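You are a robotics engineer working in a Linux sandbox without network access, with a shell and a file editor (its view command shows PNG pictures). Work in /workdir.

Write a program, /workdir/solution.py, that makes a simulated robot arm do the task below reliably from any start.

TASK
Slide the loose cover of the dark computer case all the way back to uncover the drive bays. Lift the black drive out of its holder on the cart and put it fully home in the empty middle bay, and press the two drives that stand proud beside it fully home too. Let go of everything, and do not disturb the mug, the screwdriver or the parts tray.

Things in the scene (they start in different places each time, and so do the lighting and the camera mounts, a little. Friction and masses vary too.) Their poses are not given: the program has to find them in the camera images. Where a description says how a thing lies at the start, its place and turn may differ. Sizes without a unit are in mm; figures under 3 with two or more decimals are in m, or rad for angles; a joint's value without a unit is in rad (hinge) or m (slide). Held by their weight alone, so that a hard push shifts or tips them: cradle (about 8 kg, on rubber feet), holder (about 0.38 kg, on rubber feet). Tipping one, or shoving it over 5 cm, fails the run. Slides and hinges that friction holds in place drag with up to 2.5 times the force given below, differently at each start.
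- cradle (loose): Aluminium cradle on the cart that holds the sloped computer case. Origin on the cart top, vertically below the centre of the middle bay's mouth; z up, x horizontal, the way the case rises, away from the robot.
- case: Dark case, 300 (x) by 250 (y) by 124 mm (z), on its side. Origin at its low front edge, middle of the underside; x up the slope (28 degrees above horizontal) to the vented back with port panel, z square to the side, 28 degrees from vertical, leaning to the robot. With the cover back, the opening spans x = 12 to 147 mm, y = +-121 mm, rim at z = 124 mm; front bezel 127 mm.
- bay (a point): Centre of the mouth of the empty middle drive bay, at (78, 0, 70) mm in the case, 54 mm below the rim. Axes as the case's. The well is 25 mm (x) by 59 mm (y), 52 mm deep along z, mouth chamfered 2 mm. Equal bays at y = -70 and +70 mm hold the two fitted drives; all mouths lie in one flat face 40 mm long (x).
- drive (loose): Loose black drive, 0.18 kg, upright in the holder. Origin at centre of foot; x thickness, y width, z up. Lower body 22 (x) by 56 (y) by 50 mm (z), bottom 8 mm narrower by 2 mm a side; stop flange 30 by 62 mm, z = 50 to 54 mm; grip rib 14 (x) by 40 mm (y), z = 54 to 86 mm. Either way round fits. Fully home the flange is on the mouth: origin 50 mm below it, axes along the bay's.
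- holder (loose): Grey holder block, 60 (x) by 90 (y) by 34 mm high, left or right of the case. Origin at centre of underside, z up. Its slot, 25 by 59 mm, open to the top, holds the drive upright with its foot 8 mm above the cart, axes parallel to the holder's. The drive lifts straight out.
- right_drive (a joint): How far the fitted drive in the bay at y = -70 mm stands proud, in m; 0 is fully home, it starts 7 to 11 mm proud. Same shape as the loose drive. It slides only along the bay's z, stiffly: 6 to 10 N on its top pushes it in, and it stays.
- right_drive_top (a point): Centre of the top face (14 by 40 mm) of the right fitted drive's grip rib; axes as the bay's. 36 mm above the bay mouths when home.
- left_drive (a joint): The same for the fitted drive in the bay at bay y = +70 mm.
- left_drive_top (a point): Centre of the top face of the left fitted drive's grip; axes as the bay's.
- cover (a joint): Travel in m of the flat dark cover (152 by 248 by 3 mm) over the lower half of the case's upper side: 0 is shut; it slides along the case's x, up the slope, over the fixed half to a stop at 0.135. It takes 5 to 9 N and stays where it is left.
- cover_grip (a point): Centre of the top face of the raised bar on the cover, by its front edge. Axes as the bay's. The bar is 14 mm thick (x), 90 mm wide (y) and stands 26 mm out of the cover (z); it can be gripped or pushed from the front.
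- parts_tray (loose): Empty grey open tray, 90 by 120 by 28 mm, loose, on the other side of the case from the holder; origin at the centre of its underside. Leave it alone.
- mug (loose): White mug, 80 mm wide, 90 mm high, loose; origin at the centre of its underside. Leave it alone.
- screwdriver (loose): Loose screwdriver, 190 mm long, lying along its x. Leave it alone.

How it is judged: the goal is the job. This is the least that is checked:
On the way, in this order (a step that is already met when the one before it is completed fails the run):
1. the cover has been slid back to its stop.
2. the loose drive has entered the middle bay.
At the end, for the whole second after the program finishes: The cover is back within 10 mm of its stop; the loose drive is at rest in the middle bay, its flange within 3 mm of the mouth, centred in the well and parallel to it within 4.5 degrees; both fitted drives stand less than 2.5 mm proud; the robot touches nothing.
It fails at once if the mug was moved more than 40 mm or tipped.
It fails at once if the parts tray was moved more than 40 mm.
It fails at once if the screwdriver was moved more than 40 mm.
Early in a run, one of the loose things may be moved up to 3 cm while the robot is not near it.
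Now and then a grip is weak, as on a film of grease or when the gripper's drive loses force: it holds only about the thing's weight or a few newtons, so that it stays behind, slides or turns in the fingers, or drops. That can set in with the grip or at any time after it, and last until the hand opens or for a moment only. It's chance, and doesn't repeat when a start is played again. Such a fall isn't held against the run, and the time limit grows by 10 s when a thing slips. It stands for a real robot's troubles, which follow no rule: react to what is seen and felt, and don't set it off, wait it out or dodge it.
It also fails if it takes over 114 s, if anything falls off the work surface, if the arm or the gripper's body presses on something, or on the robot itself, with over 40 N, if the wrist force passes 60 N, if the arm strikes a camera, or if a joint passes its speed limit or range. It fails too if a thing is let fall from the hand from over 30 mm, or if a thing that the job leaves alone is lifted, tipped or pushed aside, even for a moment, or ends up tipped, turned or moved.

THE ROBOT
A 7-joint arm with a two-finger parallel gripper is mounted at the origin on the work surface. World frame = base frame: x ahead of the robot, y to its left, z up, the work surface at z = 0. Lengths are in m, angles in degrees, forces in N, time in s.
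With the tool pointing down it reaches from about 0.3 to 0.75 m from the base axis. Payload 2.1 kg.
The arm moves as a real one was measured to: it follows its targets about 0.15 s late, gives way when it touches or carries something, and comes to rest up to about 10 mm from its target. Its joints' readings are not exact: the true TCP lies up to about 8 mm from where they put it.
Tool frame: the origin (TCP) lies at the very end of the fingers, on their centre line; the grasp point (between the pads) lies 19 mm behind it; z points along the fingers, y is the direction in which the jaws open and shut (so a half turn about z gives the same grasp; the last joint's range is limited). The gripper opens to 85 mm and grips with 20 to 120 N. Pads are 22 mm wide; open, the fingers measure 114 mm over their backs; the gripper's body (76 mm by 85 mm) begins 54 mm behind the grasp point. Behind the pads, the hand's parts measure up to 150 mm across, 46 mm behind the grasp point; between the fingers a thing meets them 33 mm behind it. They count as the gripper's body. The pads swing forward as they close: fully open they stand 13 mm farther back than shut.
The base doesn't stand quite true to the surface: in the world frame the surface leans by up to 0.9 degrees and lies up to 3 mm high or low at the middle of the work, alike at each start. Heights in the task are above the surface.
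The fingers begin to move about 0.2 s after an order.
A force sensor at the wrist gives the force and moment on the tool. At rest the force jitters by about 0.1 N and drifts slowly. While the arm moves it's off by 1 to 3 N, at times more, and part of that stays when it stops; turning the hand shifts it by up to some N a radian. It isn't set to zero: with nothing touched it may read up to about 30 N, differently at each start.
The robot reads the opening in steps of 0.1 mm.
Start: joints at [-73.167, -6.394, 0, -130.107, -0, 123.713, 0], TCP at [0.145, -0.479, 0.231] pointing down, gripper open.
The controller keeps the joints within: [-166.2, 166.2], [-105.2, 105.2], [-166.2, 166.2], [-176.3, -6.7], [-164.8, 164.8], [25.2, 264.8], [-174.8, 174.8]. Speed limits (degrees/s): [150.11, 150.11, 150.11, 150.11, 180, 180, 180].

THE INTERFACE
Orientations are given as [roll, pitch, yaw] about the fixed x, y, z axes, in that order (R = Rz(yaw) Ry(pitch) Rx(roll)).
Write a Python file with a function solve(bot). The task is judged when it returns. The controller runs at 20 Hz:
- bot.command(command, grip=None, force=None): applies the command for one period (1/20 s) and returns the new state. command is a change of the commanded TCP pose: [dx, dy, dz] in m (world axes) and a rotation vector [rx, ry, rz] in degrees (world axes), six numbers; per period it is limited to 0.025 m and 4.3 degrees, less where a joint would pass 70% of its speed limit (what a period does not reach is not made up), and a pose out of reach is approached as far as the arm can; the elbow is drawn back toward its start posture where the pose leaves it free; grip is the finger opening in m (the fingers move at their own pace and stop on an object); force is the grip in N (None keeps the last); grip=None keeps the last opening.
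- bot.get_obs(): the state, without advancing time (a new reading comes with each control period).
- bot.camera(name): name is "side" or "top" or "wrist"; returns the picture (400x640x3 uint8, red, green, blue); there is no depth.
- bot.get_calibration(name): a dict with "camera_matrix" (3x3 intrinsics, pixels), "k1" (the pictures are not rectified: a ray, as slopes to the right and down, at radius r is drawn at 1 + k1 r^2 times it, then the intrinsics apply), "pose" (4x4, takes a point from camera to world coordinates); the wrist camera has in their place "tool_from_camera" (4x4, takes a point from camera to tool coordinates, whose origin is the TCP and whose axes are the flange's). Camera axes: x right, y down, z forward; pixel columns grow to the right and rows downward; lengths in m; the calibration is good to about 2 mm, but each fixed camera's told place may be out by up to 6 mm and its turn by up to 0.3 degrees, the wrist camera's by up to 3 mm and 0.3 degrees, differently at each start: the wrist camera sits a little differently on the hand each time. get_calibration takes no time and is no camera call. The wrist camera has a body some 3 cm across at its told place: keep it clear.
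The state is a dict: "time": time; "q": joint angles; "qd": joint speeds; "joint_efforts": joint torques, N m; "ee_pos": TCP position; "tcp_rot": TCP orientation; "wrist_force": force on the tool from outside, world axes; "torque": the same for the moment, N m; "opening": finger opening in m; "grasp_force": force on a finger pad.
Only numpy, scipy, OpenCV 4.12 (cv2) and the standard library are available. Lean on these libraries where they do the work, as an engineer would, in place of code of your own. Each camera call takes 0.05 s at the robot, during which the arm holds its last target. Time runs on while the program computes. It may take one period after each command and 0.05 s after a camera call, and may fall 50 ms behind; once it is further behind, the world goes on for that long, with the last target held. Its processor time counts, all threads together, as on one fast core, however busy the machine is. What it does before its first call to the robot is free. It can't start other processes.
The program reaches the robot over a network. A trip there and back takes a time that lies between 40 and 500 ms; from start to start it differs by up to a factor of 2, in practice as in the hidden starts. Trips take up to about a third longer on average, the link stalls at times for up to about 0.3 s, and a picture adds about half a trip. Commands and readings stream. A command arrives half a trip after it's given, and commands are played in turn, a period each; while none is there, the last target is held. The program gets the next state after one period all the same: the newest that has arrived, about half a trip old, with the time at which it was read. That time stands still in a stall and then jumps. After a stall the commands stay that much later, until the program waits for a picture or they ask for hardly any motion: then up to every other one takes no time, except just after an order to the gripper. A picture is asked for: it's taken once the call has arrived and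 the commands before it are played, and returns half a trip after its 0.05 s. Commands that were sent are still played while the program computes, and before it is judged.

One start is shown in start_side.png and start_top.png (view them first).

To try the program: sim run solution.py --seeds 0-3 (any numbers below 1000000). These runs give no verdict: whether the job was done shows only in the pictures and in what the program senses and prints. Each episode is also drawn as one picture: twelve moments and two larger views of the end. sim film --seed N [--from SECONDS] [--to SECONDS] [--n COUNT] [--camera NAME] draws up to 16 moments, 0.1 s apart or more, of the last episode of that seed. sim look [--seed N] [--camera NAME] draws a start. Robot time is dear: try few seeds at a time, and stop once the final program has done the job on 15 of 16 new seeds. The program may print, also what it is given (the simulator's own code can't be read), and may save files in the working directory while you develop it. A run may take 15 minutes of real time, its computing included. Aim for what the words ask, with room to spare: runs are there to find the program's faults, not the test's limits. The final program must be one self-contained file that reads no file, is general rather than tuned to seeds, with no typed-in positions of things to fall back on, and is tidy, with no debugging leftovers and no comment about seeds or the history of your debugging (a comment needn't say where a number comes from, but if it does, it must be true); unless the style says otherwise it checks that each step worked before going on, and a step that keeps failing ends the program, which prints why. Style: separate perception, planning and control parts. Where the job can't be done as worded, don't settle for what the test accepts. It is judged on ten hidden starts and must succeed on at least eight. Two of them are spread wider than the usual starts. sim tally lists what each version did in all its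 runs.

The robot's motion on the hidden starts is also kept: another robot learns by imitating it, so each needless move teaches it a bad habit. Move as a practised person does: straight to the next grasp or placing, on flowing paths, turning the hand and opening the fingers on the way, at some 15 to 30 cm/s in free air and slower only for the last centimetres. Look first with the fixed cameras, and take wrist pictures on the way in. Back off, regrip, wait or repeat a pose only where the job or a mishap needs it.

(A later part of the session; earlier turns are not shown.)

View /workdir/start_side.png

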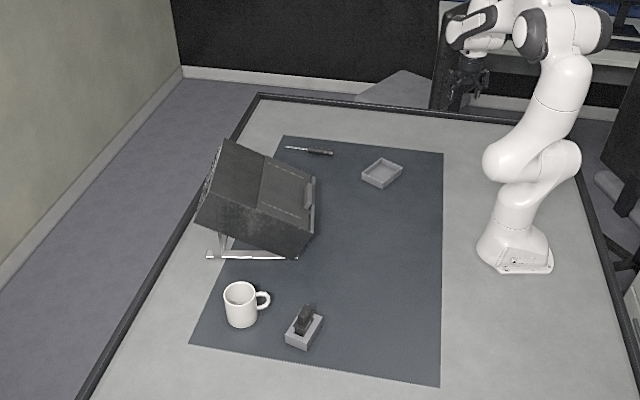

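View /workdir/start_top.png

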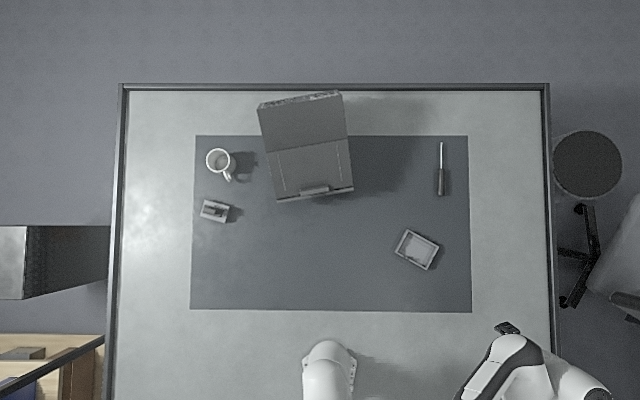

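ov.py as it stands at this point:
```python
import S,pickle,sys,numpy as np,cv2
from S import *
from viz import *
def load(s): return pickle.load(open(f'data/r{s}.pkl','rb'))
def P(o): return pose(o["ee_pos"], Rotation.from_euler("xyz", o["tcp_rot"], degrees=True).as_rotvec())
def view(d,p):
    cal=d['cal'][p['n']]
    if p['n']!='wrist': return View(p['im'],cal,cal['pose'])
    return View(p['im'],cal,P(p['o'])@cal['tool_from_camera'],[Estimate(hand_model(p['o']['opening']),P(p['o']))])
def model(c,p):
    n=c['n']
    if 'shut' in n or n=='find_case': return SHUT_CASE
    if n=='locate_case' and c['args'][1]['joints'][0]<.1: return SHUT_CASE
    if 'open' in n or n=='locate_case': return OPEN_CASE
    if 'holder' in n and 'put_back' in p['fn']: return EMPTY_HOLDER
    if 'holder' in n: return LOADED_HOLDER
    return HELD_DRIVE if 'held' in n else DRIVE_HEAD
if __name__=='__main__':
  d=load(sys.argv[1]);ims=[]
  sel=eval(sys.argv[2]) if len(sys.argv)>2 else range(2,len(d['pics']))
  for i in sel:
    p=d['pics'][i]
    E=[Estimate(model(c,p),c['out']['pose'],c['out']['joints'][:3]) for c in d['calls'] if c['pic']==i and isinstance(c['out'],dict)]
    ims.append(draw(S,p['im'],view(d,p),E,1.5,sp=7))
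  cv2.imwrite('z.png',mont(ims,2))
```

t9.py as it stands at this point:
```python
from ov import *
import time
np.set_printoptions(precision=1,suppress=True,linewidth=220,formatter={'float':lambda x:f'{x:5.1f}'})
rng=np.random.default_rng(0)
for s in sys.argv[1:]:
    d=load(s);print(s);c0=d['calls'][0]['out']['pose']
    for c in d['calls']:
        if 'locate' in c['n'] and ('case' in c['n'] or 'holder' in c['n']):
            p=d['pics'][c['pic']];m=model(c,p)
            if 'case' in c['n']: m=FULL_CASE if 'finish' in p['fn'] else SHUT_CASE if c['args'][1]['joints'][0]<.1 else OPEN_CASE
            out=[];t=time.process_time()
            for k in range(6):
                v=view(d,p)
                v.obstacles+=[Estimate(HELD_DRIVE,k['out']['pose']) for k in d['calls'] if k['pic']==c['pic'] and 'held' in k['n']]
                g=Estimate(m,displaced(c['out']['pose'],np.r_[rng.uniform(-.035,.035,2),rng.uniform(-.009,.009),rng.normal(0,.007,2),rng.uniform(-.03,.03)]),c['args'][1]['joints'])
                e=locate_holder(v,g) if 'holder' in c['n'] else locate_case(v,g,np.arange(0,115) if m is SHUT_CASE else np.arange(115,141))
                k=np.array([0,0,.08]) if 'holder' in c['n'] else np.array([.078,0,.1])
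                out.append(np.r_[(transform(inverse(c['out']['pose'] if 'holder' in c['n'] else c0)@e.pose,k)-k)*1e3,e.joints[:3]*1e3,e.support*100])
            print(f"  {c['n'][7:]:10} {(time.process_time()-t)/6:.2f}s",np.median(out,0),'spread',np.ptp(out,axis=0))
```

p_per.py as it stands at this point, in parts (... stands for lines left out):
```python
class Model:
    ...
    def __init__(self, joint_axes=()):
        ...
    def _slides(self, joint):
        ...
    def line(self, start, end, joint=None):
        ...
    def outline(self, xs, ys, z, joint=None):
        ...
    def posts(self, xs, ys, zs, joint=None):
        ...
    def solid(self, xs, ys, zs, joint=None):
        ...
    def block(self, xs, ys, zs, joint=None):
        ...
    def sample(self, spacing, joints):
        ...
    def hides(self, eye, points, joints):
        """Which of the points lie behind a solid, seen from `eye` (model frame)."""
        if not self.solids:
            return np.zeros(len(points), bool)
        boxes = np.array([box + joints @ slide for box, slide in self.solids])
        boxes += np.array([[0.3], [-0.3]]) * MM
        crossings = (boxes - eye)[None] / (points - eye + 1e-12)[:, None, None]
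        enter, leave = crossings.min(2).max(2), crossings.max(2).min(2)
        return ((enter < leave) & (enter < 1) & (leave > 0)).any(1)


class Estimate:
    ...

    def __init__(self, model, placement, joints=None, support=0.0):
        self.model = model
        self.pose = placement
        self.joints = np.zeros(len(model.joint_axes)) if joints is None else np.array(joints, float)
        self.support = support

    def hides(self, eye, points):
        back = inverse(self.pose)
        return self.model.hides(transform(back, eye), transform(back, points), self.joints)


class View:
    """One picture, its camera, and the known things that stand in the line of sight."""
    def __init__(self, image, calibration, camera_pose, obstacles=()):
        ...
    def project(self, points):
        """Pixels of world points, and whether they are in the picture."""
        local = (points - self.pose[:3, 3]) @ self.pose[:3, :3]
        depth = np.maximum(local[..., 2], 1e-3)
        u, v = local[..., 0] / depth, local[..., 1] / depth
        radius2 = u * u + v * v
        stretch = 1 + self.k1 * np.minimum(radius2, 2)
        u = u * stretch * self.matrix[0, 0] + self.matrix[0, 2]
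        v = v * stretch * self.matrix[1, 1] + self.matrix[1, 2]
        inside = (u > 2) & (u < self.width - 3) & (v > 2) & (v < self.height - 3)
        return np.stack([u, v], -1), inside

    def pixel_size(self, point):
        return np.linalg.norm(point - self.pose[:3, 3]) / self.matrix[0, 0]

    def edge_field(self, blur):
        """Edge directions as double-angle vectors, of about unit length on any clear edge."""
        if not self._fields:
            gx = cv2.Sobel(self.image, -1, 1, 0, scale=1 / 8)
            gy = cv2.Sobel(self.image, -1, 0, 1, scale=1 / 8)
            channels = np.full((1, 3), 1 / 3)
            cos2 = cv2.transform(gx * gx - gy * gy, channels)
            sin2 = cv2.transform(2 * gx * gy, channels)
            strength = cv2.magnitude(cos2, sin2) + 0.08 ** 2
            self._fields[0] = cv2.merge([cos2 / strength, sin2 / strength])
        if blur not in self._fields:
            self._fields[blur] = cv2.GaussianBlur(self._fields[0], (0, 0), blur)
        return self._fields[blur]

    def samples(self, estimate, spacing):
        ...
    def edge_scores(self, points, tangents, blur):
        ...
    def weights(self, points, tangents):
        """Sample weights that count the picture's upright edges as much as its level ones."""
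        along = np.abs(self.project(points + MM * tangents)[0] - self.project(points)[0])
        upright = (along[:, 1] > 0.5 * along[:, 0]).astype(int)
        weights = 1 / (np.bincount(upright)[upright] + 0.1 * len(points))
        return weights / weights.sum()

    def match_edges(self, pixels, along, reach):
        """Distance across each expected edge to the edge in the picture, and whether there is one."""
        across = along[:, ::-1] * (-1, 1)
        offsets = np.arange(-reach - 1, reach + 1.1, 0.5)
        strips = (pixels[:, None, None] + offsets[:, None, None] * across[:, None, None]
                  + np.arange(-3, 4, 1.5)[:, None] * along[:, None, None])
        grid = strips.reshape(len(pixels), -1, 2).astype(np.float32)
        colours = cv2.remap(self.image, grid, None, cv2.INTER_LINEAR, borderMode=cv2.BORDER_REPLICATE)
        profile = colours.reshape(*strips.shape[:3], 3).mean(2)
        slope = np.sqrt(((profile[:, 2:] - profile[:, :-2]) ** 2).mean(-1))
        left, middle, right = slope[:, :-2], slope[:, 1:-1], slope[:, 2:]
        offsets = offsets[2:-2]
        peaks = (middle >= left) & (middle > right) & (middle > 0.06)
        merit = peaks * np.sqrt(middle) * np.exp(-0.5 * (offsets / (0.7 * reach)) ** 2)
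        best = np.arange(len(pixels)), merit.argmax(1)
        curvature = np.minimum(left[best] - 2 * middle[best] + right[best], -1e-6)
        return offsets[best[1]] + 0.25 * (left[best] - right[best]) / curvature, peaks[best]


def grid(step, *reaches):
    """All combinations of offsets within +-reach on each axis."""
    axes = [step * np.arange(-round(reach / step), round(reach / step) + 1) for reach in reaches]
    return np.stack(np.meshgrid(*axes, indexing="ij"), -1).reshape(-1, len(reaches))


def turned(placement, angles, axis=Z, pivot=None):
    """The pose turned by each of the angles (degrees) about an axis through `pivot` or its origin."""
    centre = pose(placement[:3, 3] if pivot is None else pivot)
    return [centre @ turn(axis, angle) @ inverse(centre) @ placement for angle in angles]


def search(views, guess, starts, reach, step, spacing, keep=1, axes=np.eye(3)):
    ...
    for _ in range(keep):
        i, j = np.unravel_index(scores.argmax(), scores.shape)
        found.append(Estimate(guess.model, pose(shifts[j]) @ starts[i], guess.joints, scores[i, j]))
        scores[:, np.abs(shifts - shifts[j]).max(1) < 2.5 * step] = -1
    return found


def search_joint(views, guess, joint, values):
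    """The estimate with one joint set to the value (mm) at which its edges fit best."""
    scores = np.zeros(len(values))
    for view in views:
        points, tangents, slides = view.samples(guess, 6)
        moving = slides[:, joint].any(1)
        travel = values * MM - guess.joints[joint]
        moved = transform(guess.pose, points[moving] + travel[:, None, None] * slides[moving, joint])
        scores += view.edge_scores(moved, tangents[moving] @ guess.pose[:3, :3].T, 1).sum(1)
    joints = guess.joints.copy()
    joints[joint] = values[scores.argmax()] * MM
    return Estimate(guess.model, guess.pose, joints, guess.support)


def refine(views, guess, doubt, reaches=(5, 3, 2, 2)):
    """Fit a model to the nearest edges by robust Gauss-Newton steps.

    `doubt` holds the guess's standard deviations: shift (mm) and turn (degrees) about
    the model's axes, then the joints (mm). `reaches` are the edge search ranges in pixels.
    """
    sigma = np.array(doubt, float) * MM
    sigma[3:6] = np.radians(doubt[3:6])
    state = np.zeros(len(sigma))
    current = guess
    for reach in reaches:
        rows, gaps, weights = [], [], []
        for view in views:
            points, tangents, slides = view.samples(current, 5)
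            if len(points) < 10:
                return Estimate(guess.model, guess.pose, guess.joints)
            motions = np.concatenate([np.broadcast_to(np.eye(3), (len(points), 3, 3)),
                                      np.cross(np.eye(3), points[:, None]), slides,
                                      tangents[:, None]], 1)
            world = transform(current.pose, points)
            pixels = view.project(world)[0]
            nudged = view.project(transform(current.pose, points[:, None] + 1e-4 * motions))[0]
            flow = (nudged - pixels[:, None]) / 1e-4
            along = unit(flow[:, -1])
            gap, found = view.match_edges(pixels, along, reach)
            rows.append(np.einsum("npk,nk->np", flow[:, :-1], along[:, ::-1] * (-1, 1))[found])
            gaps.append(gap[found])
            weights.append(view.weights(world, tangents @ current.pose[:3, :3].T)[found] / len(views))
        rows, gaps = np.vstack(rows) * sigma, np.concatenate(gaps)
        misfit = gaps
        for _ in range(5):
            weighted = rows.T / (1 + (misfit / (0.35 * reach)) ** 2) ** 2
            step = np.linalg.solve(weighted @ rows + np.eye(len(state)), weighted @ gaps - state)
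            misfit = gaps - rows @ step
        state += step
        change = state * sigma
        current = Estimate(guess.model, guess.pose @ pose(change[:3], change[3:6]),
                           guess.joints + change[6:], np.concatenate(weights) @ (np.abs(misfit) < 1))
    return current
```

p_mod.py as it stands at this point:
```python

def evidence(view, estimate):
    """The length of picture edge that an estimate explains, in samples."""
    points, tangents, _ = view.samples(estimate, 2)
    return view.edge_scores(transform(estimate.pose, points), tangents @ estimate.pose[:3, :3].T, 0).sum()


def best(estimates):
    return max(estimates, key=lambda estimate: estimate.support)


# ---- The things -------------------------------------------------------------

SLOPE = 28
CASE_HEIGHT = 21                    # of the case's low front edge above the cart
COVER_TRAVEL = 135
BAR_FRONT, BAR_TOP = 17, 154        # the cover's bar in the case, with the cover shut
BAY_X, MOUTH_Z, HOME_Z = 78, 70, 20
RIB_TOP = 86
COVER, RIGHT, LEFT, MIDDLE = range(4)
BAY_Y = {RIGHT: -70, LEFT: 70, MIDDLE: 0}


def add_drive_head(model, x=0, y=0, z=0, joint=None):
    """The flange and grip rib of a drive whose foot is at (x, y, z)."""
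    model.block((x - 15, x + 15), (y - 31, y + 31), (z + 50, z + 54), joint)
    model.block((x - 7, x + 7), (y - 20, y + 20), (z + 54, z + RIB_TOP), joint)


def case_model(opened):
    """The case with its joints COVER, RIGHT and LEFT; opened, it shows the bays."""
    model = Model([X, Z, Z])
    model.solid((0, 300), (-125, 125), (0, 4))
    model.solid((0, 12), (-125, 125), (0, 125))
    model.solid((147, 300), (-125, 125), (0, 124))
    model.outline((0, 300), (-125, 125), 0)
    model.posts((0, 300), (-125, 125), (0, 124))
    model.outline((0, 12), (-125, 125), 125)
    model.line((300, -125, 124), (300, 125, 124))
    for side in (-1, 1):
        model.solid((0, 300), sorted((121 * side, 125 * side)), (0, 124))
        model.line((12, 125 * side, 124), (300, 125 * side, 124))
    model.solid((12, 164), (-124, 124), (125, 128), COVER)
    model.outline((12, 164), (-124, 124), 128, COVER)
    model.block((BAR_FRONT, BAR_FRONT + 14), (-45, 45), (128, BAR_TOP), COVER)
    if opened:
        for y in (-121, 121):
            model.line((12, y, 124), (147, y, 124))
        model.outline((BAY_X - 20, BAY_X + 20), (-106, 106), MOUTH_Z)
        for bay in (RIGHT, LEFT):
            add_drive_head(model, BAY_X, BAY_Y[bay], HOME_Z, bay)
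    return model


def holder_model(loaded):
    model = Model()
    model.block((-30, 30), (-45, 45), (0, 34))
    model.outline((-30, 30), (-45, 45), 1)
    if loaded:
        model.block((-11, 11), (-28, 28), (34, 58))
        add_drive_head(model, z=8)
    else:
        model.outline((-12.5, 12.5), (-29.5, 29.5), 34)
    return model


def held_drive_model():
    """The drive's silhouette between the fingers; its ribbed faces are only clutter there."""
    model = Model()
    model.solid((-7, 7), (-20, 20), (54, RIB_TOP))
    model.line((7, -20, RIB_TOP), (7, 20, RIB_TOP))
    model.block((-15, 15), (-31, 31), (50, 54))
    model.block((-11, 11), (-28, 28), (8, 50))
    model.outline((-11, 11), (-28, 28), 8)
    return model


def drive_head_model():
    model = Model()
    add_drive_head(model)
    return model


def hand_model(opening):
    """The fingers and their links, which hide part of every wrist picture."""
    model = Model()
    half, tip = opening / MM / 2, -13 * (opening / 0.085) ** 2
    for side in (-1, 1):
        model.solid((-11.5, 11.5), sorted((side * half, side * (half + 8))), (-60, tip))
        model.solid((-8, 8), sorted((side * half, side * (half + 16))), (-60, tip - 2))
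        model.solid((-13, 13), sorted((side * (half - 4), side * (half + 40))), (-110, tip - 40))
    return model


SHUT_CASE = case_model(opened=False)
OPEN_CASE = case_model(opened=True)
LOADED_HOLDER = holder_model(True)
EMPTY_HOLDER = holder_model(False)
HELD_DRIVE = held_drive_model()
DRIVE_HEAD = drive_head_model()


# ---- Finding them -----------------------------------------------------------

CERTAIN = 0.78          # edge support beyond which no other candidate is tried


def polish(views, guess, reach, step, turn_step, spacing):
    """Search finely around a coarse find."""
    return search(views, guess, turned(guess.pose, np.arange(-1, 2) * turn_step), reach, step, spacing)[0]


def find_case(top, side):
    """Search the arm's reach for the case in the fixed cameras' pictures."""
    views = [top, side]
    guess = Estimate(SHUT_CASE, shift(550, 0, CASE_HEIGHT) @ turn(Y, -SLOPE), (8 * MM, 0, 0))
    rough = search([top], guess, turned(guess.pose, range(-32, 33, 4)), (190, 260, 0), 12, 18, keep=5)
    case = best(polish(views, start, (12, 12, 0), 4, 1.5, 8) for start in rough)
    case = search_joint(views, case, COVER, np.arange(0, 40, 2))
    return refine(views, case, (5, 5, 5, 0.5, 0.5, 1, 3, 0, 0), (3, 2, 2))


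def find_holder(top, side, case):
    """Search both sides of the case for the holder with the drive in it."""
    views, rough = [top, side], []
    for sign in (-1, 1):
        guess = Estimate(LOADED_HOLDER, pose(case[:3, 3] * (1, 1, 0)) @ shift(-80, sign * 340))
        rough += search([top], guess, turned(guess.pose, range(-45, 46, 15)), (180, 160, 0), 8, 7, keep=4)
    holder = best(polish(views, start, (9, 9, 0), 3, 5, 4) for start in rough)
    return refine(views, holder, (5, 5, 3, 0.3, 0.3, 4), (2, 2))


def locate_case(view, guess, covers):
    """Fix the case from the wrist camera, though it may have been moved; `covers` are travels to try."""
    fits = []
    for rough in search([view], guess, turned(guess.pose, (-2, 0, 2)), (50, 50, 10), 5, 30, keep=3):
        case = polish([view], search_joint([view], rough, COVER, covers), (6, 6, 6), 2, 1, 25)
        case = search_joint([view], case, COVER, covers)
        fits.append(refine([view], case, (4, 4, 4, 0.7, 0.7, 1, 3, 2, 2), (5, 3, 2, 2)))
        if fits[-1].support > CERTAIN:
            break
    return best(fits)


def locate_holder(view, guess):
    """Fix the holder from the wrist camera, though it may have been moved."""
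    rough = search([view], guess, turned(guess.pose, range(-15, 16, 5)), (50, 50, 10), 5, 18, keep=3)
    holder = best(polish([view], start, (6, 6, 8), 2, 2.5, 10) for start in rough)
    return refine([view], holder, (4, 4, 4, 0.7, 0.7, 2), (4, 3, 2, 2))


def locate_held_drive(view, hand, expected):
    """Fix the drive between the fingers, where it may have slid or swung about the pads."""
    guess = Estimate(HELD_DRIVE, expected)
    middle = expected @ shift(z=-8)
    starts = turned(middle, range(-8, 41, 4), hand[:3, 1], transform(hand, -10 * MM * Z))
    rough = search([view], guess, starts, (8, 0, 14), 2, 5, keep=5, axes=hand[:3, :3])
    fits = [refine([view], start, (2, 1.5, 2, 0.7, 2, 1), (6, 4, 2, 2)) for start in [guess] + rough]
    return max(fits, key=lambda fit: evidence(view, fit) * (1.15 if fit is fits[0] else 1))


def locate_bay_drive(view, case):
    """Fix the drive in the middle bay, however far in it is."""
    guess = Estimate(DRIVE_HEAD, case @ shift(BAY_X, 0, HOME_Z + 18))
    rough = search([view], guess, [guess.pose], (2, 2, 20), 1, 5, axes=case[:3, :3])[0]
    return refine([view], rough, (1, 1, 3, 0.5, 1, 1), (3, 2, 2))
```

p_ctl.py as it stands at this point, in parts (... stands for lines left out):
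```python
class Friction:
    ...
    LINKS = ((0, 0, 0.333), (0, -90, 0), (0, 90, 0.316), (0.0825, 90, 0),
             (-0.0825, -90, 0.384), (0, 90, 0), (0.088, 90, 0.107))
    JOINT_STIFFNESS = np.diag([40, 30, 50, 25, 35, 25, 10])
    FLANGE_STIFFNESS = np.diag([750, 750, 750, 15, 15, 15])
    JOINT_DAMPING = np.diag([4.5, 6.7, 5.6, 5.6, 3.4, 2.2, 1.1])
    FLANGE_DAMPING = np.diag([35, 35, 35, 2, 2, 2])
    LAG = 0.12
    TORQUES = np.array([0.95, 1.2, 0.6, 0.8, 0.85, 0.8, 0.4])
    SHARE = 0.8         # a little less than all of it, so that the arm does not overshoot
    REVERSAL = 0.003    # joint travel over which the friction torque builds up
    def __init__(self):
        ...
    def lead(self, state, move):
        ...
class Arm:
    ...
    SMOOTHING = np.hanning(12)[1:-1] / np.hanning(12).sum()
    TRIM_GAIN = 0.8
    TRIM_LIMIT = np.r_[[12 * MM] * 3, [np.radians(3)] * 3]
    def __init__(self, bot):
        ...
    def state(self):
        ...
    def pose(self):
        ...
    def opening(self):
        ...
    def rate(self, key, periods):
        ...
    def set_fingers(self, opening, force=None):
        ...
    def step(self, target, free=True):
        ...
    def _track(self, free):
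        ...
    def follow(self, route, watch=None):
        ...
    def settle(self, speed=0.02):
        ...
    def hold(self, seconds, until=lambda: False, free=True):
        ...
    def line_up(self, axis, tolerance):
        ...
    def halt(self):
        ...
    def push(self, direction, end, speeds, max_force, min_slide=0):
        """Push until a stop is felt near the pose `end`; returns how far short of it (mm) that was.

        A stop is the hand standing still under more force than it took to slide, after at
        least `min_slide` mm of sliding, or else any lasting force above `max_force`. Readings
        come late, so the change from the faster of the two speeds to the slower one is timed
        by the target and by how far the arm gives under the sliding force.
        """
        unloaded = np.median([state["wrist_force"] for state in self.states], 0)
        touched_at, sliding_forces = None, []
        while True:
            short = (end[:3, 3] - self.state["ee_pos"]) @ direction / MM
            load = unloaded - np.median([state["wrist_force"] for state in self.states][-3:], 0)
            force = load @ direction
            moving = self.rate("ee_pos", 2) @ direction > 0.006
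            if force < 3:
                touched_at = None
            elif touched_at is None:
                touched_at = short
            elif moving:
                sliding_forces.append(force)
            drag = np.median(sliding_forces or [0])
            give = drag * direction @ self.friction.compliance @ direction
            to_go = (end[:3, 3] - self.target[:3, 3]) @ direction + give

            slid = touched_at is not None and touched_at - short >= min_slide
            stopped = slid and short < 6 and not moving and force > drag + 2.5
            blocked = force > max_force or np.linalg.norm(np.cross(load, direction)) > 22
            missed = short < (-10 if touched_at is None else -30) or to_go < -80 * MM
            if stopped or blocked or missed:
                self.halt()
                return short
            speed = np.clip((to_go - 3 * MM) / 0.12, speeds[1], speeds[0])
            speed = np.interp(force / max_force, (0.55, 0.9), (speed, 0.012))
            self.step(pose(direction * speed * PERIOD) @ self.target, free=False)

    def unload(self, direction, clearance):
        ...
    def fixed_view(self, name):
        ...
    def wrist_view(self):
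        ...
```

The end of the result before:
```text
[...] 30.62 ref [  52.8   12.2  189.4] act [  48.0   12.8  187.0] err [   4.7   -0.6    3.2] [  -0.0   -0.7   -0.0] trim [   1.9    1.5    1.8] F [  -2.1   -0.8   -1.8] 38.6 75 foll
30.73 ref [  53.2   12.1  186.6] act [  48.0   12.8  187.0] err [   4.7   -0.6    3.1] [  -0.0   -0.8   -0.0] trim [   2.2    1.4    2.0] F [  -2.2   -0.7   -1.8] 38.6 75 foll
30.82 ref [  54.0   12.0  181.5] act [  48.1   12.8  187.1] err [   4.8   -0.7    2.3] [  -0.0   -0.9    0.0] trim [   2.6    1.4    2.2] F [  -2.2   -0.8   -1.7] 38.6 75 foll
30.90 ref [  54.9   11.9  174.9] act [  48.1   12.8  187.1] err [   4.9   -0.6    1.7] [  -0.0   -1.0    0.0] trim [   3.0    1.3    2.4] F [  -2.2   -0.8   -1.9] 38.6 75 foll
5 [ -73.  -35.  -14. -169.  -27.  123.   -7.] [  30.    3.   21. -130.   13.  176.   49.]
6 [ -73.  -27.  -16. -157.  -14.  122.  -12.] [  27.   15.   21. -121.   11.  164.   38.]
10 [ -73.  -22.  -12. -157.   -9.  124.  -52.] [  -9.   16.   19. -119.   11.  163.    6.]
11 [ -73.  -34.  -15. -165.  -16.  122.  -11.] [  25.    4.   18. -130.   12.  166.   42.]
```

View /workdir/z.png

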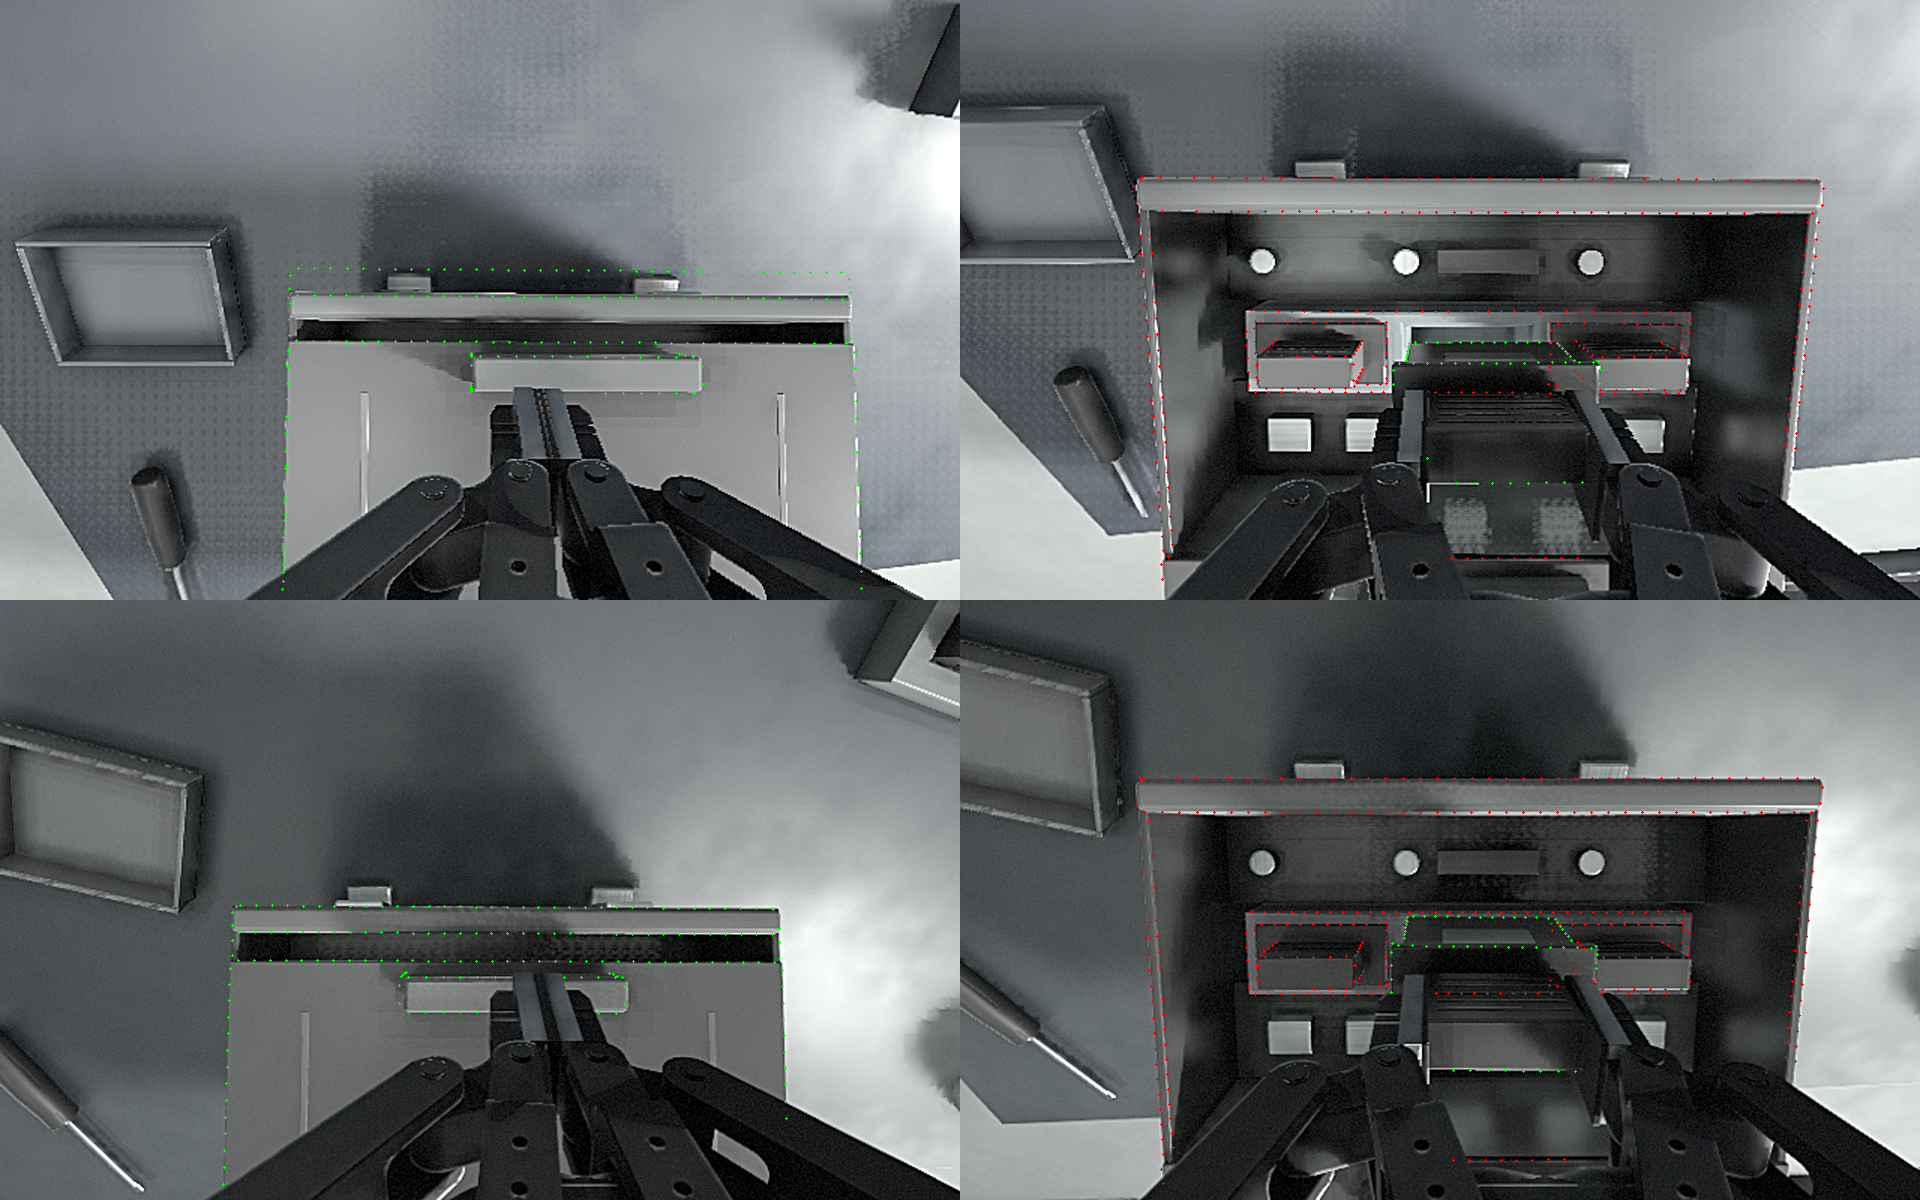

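```bash
cd /workdir; python3 - <<'E'
s=open('p_per.py').read()
a=s.index('def turned(');b=s.index('def search_joint')
s=s[:a]+'''def search(views, starts, reach, step, spacing, keep=1, axes=np.eye(3)):
    """The best places for a model among the estimates `starts`, each shifted over a grid (mm)."""
    shifts, step = grid(step, *reach) @ axes.T * MM, step * MM
    scores = np.zeros((len(starts), len(shifts)))
    for view in views:
        blur = round(0.5 * step / view.pixel_size(starts[0].pose[:3, 3]))
        for row, start in zip(scores, starts):
            points, tangents, _ = view.samples(start, spacing)
            if len(points):
                points, tangents = transform(start.pose, points), tangents @ start.pose[:3, :3].T
                weights = view.weights(points, tangents) / len(views)
                row += view.edge_scores(points + shifts[:, None], tangents, blur) @ weights
    found = []
    for _ in range(keep):
        i, j = np.unravel_index(scores.argmax(), scores.shape)
        found.append(starts[i].moved(pose(shifts[j])))
        found[-1].support = scores[i, j]
        scores[:, np.abs(shifts - shifts[j]).max(1) < 2.5 * step] = -1
    return found


'''+s[b:]
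s=s.replace('''    def hides(self, eye, points):
        back''','''    def moved(self, motion):
        return Estimate(self.model, motion @ self.pose, self.joints)

    def turned(self, angles, axis=Z, pivot=None):
        """Copies turned by each angle (degrees) about an axis through `pivot` or the origin."""
        centre = pose(self.pose[:3, 3] if pivot is None else pivot)
        return [self.moved(centre @ turn(axis, angle) @ inverse(centre)) for angle in angles]

    def hides(self, eye, points):
        back''')
s=s.replace('''        crossings = (boxes - eye)[None] / (points - eye + 1e-12)[:, None, None]
        enter, leave = crossings.min(2).max(2), crossings.max(2).min(2)
        return ((enter < leave) & (enter < 1) & (leave > 0)).any(1)''','''        low, high = (boxes - eye).transpose(1, 2, 0)[..., None] / (points - eye + 1e-12).T.copy()[:, None]
        enter, leave = np.minimum(low, high).max(0), np.maximum(low, high).min(0)
        return ((enter < leave) & (enter < 1) & (leave > 0)).any(0)''')
s=s.replace('''        profile = colours.reshape(*strips.shape[:3], 3).mean(2)''','''        profile = np.einsum("nosc->noc", colours.reshape(*strips.shape[:3], 3)) / strips.shape[2]''')
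s=s.replace('''        local = (points - self.pose[:3, 3]) @ self.pose[:3, :3]
''','''        local = points.astype(np.float32) @ self.rotation - self.offset
''') if 0 else s
open('p_per.py','w').write(s)
s=open('p_mod.py').read()
s=s[:s.index('CERTAIN')]+'''def polish(views, guess, reach, step, turn_step, spacing):
    """Search finely around a coarse find."""
    return search(views, guess.turned(np.arange(-1, 2) * turn_step), reach, step, spacing)[0]


def find_case(top, side):
    """Search the arm's reach for the case in the fixed cameras' pictures."""
    views = [top, side]
    guess = Estimate(SHUT_CASE, shift(550, 0, CASE_HEIGHT) @ turn(Y, -SLOPE), (8 * MM, 0, 0))
    rough = search([top], guess.turned(range(-32, 33, 4)), (190, 260, 0), 12, 18, keep=5)
    case = best(polish(views, start, (12, 12, 0), 4, 1.5, 8) for start in rough)
    case = search_joint(views, case, COVER, np.arange(0, 40, 2))
    return refine(views, case, (5, 5, 5, 0.5, 0.5, 1, 3, 0, 0), (3, 2, 2))


def find_holder(top, side, case):
    """Search both sides of the case for the holder with the drive in it."""
    views, rough = [top, side], []
    for sign in (-1, 1):
        guess = Estimate(LOADED_HOLDER, pose(case[:3, 3] * (1, 1, 0)) @ shift(-80, sign * 340))
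        rough += search([top], guess.turned(range(-45, 46, 15)), (180, 160, 0), 8, 7, keep=4)
    holder = best(polish(views, start, (9, 9, 0), 3, 5, 4) for start in rough)
    return refine(views, holder, (5, 5, 3, 0.3, 0.3, 4), (2, 2))


def locate_case(view, guess, covers):
    """Fix the case from the wrist camera, though it may have been moved; `covers` are travels to try."""
    axes = guess.pose[:3, :3]
    candidates = []
    for rough in search([view], guess.turned((-2, 0, 2)), (50, 50, 10), 5, 30, keep=2):
        # The bezel's two edges and the cover's look alike, so try one edge to either side as well.
        for offset in (0, -12, 12) if guess.model is SHUT_CASE else (0,):
            start = search_joint([view], rough.moved(pose(offset * MM * axes[:, 0])), COVER, covers)
            start = search([view], start.turned((-1, 0, 1)), (4, 6, 8), 2, 25, axes=axes)[0]
            candidates.append(search_joint([view], start, COVER, covers))
    candidates.sort(key=lambda candidate: -candidate.support)
    return best(refine([view], start, (4, 4, 4, 0.7, 0.7, 1, 3, 2, 2), (6, 4, 3, 2, 2))
                for start in candidates[:2])


def locate_holder(view, guess):
    """Fix the holder from the wrist camera, though it may have been moved."""
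    rough = search([view], guess.turned(range(-15, 16, 5)), (50, 50, 10), 5, 18, keep=3)
    holder = best(polish([view], start, (6, 6, 8), 2, 2.5, 10) for start in rough)
    return refine([view], holder, (4, 4, 4, 0.7, 0.7, 2), (4, 3, 2, 2))


def locate_held_drive(view, hand, expected):
    """Fix the drive between the fingers, where it may have slid down or swung under its weight."""
    guess = Estimate(HELD_DRIVE, expected)
    slid = Estimate(HELD_DRIVE, expected @ shift(z=-8))
    starts = slid.turned(range(-8, 41, 4), hand[:3, 1], transform(hand, -10 * MM * Z))
    rough = search([view], starts, (8, 0, 14), 2, 5, keep=5, axes=hand[:3, :3])
    fits = [refine([view], start, (2, 1.5, 2, 0.7, 2, 1), (6, 4, 2, 2)) for start in [guess] + rough]
    return max(fits, key=lambda fit: evidence(view, fit) * (1.15 if fit is fits[0] else 1))


def locate_bay_drive(view, case):
    """Fix the drive in the middle bay, however far in it is."""
    guess = Estimate(DRIVE_HEAD, case @ shift(BAY_X, 0, HOME_Z + 18))
    rough = search([view], [guess], (2, 2, 20), 1, 5, axes=case[:3, :3])[0]
    return refine([view], rough, (1, 1, 3, 0.5, 1, 1), (3, 2, 2))

'''
open('p_mod.py','w').write(s)
E
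sed -i 's/direction)) > 22/direction)) > 30/' p_ctl.py
cat p_head.py p_per.py p_mod.py p_plan.py p_ctl.py p_task.py > S.py
cat > t9.py <<'E'
from ov import *
import time,glob
from multiprocessing import Pool
np.set_printoptions(precision=1,suppress=True,linewidth=220,formatter={'float':lambda x:f'{x:5.1f}'})
def one(s):
    rng=np.random.default_rng(0);d=load(s);c0=d['calls'][0]['out']['pose'];O=[]
    for c in d['calls']:
        if 'locate' in c['n'] and ('case' in c['n'] or 'holder' in c['n']):
            p=d['pics'][c['pic']];m=model(c,p)
            out=[];t=time.process_time()
            for k in range(8):
                v=view(d,p)
                v.obstacles+=[Estimate(HELD_DRIVE,k['out']['pose']) for k in d['calls'] if k['pic']==c['pic'] and 'held' in k['n']]
                a=.035 if k%2 else .004
                g=Estimate(m,displaced(c['out']['pose'],np.r_[rng.uniform(-a,a,2),rng.uniform(-a,a)/4,rng.normal(0,.007,2),rng.uniform(-a,a)*.7]),c['args'][1]['joints'][:3])
                e=locate_holder(v,g) if 'holder' in c['n'] else locate_case(v,g,np.arange(0,115) if m is SHUT_CASE else np.arange(115,141))
                k=np.array([0,0,.08]) if 'holder' in c['n'] else np.array([.078,0,.07]) if m is OPEN_CASE else np.array([.02,0,.14])
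                out.append(np.r_[(transform(inverse(c['out']['pose'])@e.pose,k)-k)*1e3,e.support*100])
            out=np.array(out);ref=out[out[:,3].argmax()];err=np.abs(out-ref)[:,:3]
            O.append((s,c['pic'],'holder' if 'holder' in c['n'] else 'shut' if m is SHUT_CASE else 'open',(time.process_time()-t)/8,ref,err,out[:,3]))
    return O
with Pool(4) as pool: R=sum(pool.map(one,sys.argv[1:]),[])
for s,i,n,t,ref,err,sup in R:
    if (err>(2,2,4)).any() or (abs(ref[:3])>4).any(): print(s,i,n,ref,'maxerr',err.max(0),'nbad',(err>(2,2,4)).any(1).sum(),'minsup',sup.min().round())
for n in('shut','open','holder'):
    E=np.vstack([r[5] for r in R if r[2]==n]);print(n,len(E),'t',round(np.mean([r[3] for r in R if r[2]==n]),2),'rms',np.sqrt((E**2).mean(0)),'bad',(E>(2,2,4)).any(1).mean().round(3),'min sup',min(r[4][3] for r in R if r[2]==n).round())
E
OPENBLAS_NUM_THREADS=1 python3 t9.py $(seq 0 11)
```

```text
0 2 shut [ -0.3  -0.4   8.0  91.0] maxerr [  0.1   0.5   0.2] nbad 0 minsup 88.0
0 3 open [ -0.8 -13.3   3.9  85.6] maxerr [  0.6   0.7   3.4] nbad 0 minsup 74.0
1 2 shut [ -0.5   3.4   6.7  86.1] maxerr [ 13.1   4.3   9.1] nbad 2 minsup 71.0
1 3 open [  0.7  -0.1  -8.2  79.2] maxerr [  1.2   0.9   9.6] nbad 7 minsup 71.0
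2 2 shut [ -0.2  -2.3   3.1  91.7] maxerr [ 11.6   1.5   0.9] nbad 1 minsup 87.0
3 2 shut [ -0.2  -1.0   5.0  89.0] maxerr [  0.0   1.7   0.3] nbad 0 minsup 87.0
4 4 holder [  1.3   1.9  -5.6  85.8] maxerr [  1.8   1.8   6.3] nbad 7 minsup 80.0
5 3 shut [  0.1  -0.1   0.2  84.2] maxerr [  2.0   1.6   2.4] nbad 2 minsup 72.0
5 6 open [  1.5   9.7 -12.8  78.0] maxerr [  1.6   9.7  13.4] nbad 7 minsup 75.0
6 2 shut [ 12.0  -1.3   0.1  86.1] maxerr [ 12.1   2.6   0.8] nbad 3 minsup 81.0
7 2 shut [  8.1   1.5   0.0  90.6] maxerr [  9.9   1.4   0.2] nbad 5 minsup 83.0
9 3 open [ -0.1  -0.1   0.7  79.0] maxerr [  1.0   0.2   4.8] nbad 1 minsup 76.0
11 2 shut [ 10.2  -0.1  -0.9  82.8] maxerr [ 11.5  10.0  31.7] nbad 4 minsup 76.0
shut 104 t 0.17 rms [  4.1   1.4   3.3] bad 0.163 min sup 83.0
open 304 t 0.19 rms [  0.4   1.5   2.6] bad 0.049 min sup 78.0
holder 104 t 0.19 rms [  0.5   0.5   1.7] bad 0.067 min sup 83.0
```

```bash
cd /workdir; python3 - <<'E'
s=open('p_per.py').read()
s=s.replace('''    def match_edges(''','''    def support(self, estimate):
        """How well the picture bears out an estimate's edges: 0 not at all, 1 fully."""
        points, tangents, _ = self.samples(estimate, 3)
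        points, tangents = transform(estimate.pose, points), tangents @ estimate.pose[:3, :3].T
        return self.edge_scores(points, tangents, 0) @ self.weights(points, tangents)

    def match_edges(''')
s=s.replace("rows, gaps, weights = [], [], []","rows, gaps = [], []").replace('''            weights.append(view.weights(world, tangents @ current.pose[:3, :3].T)[found] / len(views))
''','').replace('''guess.joints + change[6:], np.concatenate(weights) @ (np.abs(misfit) < 1))
''','''guess.joints + change[6:])
    current.support = np.mean([view.support(current) for view in views])
''')
open('p_per.py','w').write(s)
s=open('p_mod.py').read()
a=s.index('    axes = guess.pose[:3, :3]\n    cand');b=s.index('def locate_holder')
s=s[:a]+'''    fits = []
    for rough in search([view], guess.turned((-2, 0, 2)), (50, 50, 10), 5, 30, keep=2):
        starts = search_joint([view], rough, COVER, covers).turned((-1, 0, 1))
        start = search([view], starts, (4, 8, 10), 2, 20, axes=guess.pose[:3, :3])[0]
        fits.append(refine([view], search_joint([view], start, COVER, covers),
                           (4, 4, 4, 0.7, 0.7, 1, 3, 2, 2), (6, 4, 3, 2, 2)))
    return best(fits)


'''+s[b:]
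open('p_mod.py','w').write(s)
s=open('t9.py').read()
s=s.replace("np.arange(0,115) if","d['calls'][0]['out']['joints'][0]*1e3+np.arange(-4,5) if m is SHUT_CASE and c['pic']==2 else np.arange(0,115) if")
open('t9.py','w').write(s)
E
cat p_head.py p_per.py p_mod.py p_plan.py p_ctl.py p_task.py > S.py;OPENBLAS_NUM_THREADS=1 python3 t9.py $(seq 0 11)
```

```text
0 2 shut [ -0.2  -0.6   8.0  86.4] maxerr [  0.1   0.3   0.2] nbad 0 minsup 84.0
0 3 open [ -0.8 -13.3   3.9  75.8] maxerr [  0.6   1.0   3.9] nbad 0 minsup 67.0
1 2 shut [ -0.5   4.9   6.7  79.2] maxerr [  0.5   5.0   7.2] nbad 2 minsup 70.0
2 2 shut [ -0.0  -1.0   4.6  82.3] maxerr [  0.2   1.2   1.5] nbad 0 minsup 80.0
3 2 shut [ -0.2  -0.9   4.9  85.7] maxerr [  0.0   1.7   0.2] nbad 0 minsup 83.0
4 4 holder [ -0.4   0.9   0.6  73.2] maxerr [  1.7   1.0   6.2] nbad 1 minsup 67.0
6 2 shut [ -0.0   0.0  -0.2  73.1] maxerr [ 10.8   1.3   0.5] nbad 1 minsup 68.0
6 3 open [  0.0  -0.4  -0.2  74.5] maxerr [  0.5   0.3   4.3] nbad 1 minsup 63.0
11 2 shut [ 20.8 -11.1 -35.3  76.2] maxerr [ 12.8  11.3  34.6] nbad 6 minsup 67.0
shut 104 t 0.13 rms [  1.7   2.4   6.8] bad 0.087 min sup 69.0
open 304 t 0.21 rms [  0.2   0.3   0.9] bad 0.003 min sup 69.0
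holder 104 t 0.19 rms [  0.3   0.3   0.8] bad 0.01 min sup 68.0
```

```bash
cd /workdir; cat > t11.py <<'E'
from ov import *
np.set_printoptions(precision=1,suppress=True,linewidth=220)
ims=[]
for s in range(12):
    d=load(s);print(s,d['calls'][0]['out']['joints'][0]*1e3,d['calls'][2]['out']['joints'][0]*1e3)
d=load(11);c=d['calls'][2];p=d['pics'][2];v=view(d,p)
for dv in((10,0,0),(20.8,-11,-35)):
    e=refine([v],Estimate(SHUT_CASE,c['out']['pose']@shift(*dv),(.004,0,0)),(4,4,4,.7,.7,1,3,2,2),(6,4,3,2,2));print(e.support,e.joints*1e3,(inverse(c['out']['pose'])@e.pose)[:3,3]*1e3)
    ims.append(draw(S,p['im'],v,[e],3,(150,150,640,400)))
cv2.imwrite('z.png',mont(ims,1))
E
python3 t11.py
```

View /workdir/z.png

```text
0 7.213581999922905 7.221407329779991
1 10.32414742959623 11.555926569378084
2 12.91639425588521 13.598620295731513
3 9.505230618078071 9.770785793080625
4 8.78777914696452 7.99567323638015
5 12.422064735105003 12.472006415065962
6 8.342890517531186 8.594632674491011
7 8.095062204482307 6.472028131242398
8 5.106568199913612 4.473345520867783
9 7.678628459104006 13.620884522553869
10 6.966167126809829 5.815211458391145
11 3.5184689070910142 19.84762219217346
0.5949385223434592 [4.1 0.  0. ] [10.8  0.2 -0.4]
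0.657703192557574 [2.1 0.  0. ] [ 20.5 -11.1 -35.1]
```

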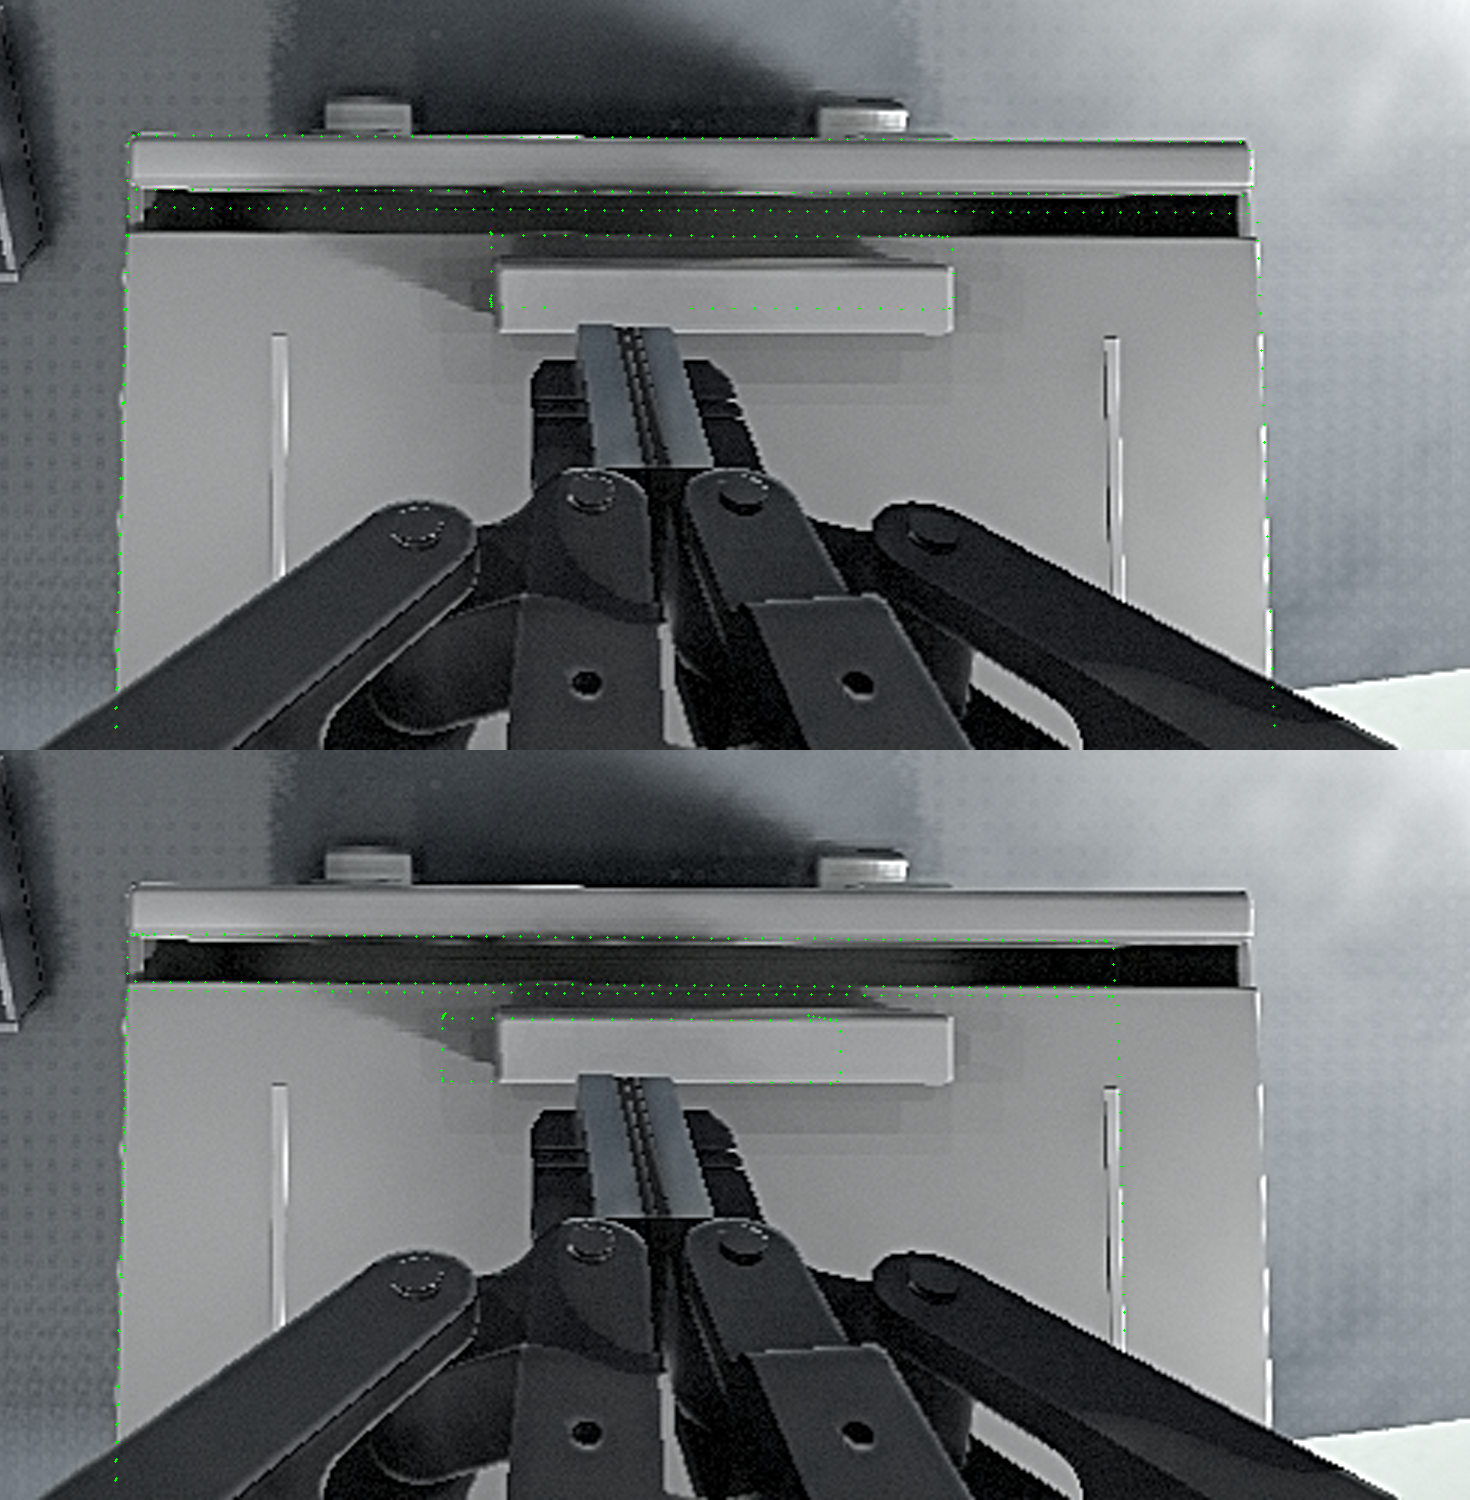

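```bash
cd /workdir; python3 - <<'E'
s=open('p_per.py').read()
s=s.replace('''    def edge_field(''','''    def brightness(self, points):
        pixels = self.project(points)[0].astype(np.float32)
        return cv2.remap(self.image, pixels[None], None, cv2.INTER_LINEAR)[0].mean(1)

    def edge_field(''')
open('p_per.py','w').write(s)
s=open('p_mod.py').read()
a=s.index('def locate_case');b=s.index('def locate_holder')
s=s[:a]+'''def fit_case(view, rough, covers):
    """Fit the case from a coarse find; `covers` are the cover's travels to try (mm)."""
    starts = search_joint([view], rough, COVER, covers).turned((-1, 0, 1))
    start = search([view], starts, (4, 8, 10), 2, 25, axes=rough.pose[:3, :3])[0]
    return refine([view], search_joint([view], start, COVER, covers),
                  (4, 4, 4, 0.7, 0.7, 1, 3, 2, 2), (6, 4, 2, 2))


def locate_shut_case(view, guess, max_cover):
    """Fix the case and its cover from the wrist camera, though the case may have been moved."""

    def merit(case):
        # The bezel's edges and the cover's look alike, but only the bezel has a dark gap behind it.
        bezel, gap = (view.brightness(transform(case.pose, MM * (grid(20, 0, 100, 0) + (x, 0, 125))))
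                      for x in (7, 14))
        rise = (case.pose[2, 3] - guess.pose[2, 3]) / MM
        return case.support + 0.1 * np.tanh(np.median(bezel - gap) / 2) - (rise / 60) ** 2

    starts = [Estimate(SHUT_CASE, guess.pose, (cover * MM, 0, 0)) for cover in (3, 10, 17)]
    roughs = [search([view], start.turned((-1.5, 1.5)), (50, 50, 10), 5, 30)[0] for start in starts]
    return max((fit_case(view, rough, np.arange(max_cover)) for rough in roughs), key=merit)


def locate_open_case(view, guess):
    """Fix the case, its cover and its fitted drives from the wrist camera."""
    roughs = search([view], guess.turned((-2, 0, 2)), (40, 40, 10), 5, 30, keep=2)
    return best(fit_case(view, rough, np.arange(COVER_TRAVEL - 20, COVER_TRAVEL + 6)) for rough in roughs)


'''+s[b:]
open('p_mod.py','w').write(s)
s=open('t9.py').read()
a=s.index("else locate_case(");b=s.index("\n",a)
s=s[:a]+"else locate_shut_case(v,g,35 if c['pic']==2 else 115) if m is SHUT_CASE else locate_open_case(v,g)"+s[b:]
open('t9.py','w').write(s)
E
cat p_head.py p_per.py p_mod.py p_plan.py p_ctl.py p_task.py > S.py;OPENBLAS_NUM_THREADS=1 python3 t9.py $(seq 0 11)
```

```text
0 2 shut [ -0.3  -0.4   8.0  86.2] maxerr [  0.1   1.7   0.3] nbad 0 minsup 85.0
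0 3 open [ -0.8 -13.3   3.9  75.5] maxerr [  0.5   0.7   3.3] nbad 0 minsup 69.0
1 2 shut [ 11.9   5.5   7.4  83.5] maxerr [ 12.4  12.7  19.8] nbad 6 minsup 65.0
2 2 shut [ -0.0  -1.1   4.6  83.1] maxerr [  0.2   1.0   1.4] nbad 0 minsup 80.0
3 2 shut [ -0.2  -0.9   4.9  86.3] maxerr [  0.0   0.4   0.1] nbad 0 minsup 85.0
4 4 holder [ -0.4   0.9   0.6  73.2] maxerr [  1.7   1.0   6.2] nbad 1 minsup 67.0
5 3 shut [  1.2  -0.0  -2.1  68.4] maxerr [  2.2   1.6   2.6] nbad 1 minsup 62.0
6 2 shut [ 12.1   0.6   1.0  80.3] maxerr [ 12.2   1.0   1.2] nbad 7 minsup 70.0
9 2 shut [  0.0   1.2   0.1  79.4] maxerr [  0.2   2.0   1.3] nbad 1 minsup 75.0
11 2 shut [ 10.3  -0.1  -0.8  74.3] maxerr [  0.2   0.6   0.9] nbad 0 minsup 69.0
shut 104 t 0.19 rms [  4.3   1.5   2.1] bad 0.144 min sup 68.0
open 304 t 0.16 rms [  0.2   0.3   0.9] bad 0.0 min sup 69.0
holder 104 t 0.19 rms [  0.3   0.3   0.8] bad 0.01 min sup 68.0
```

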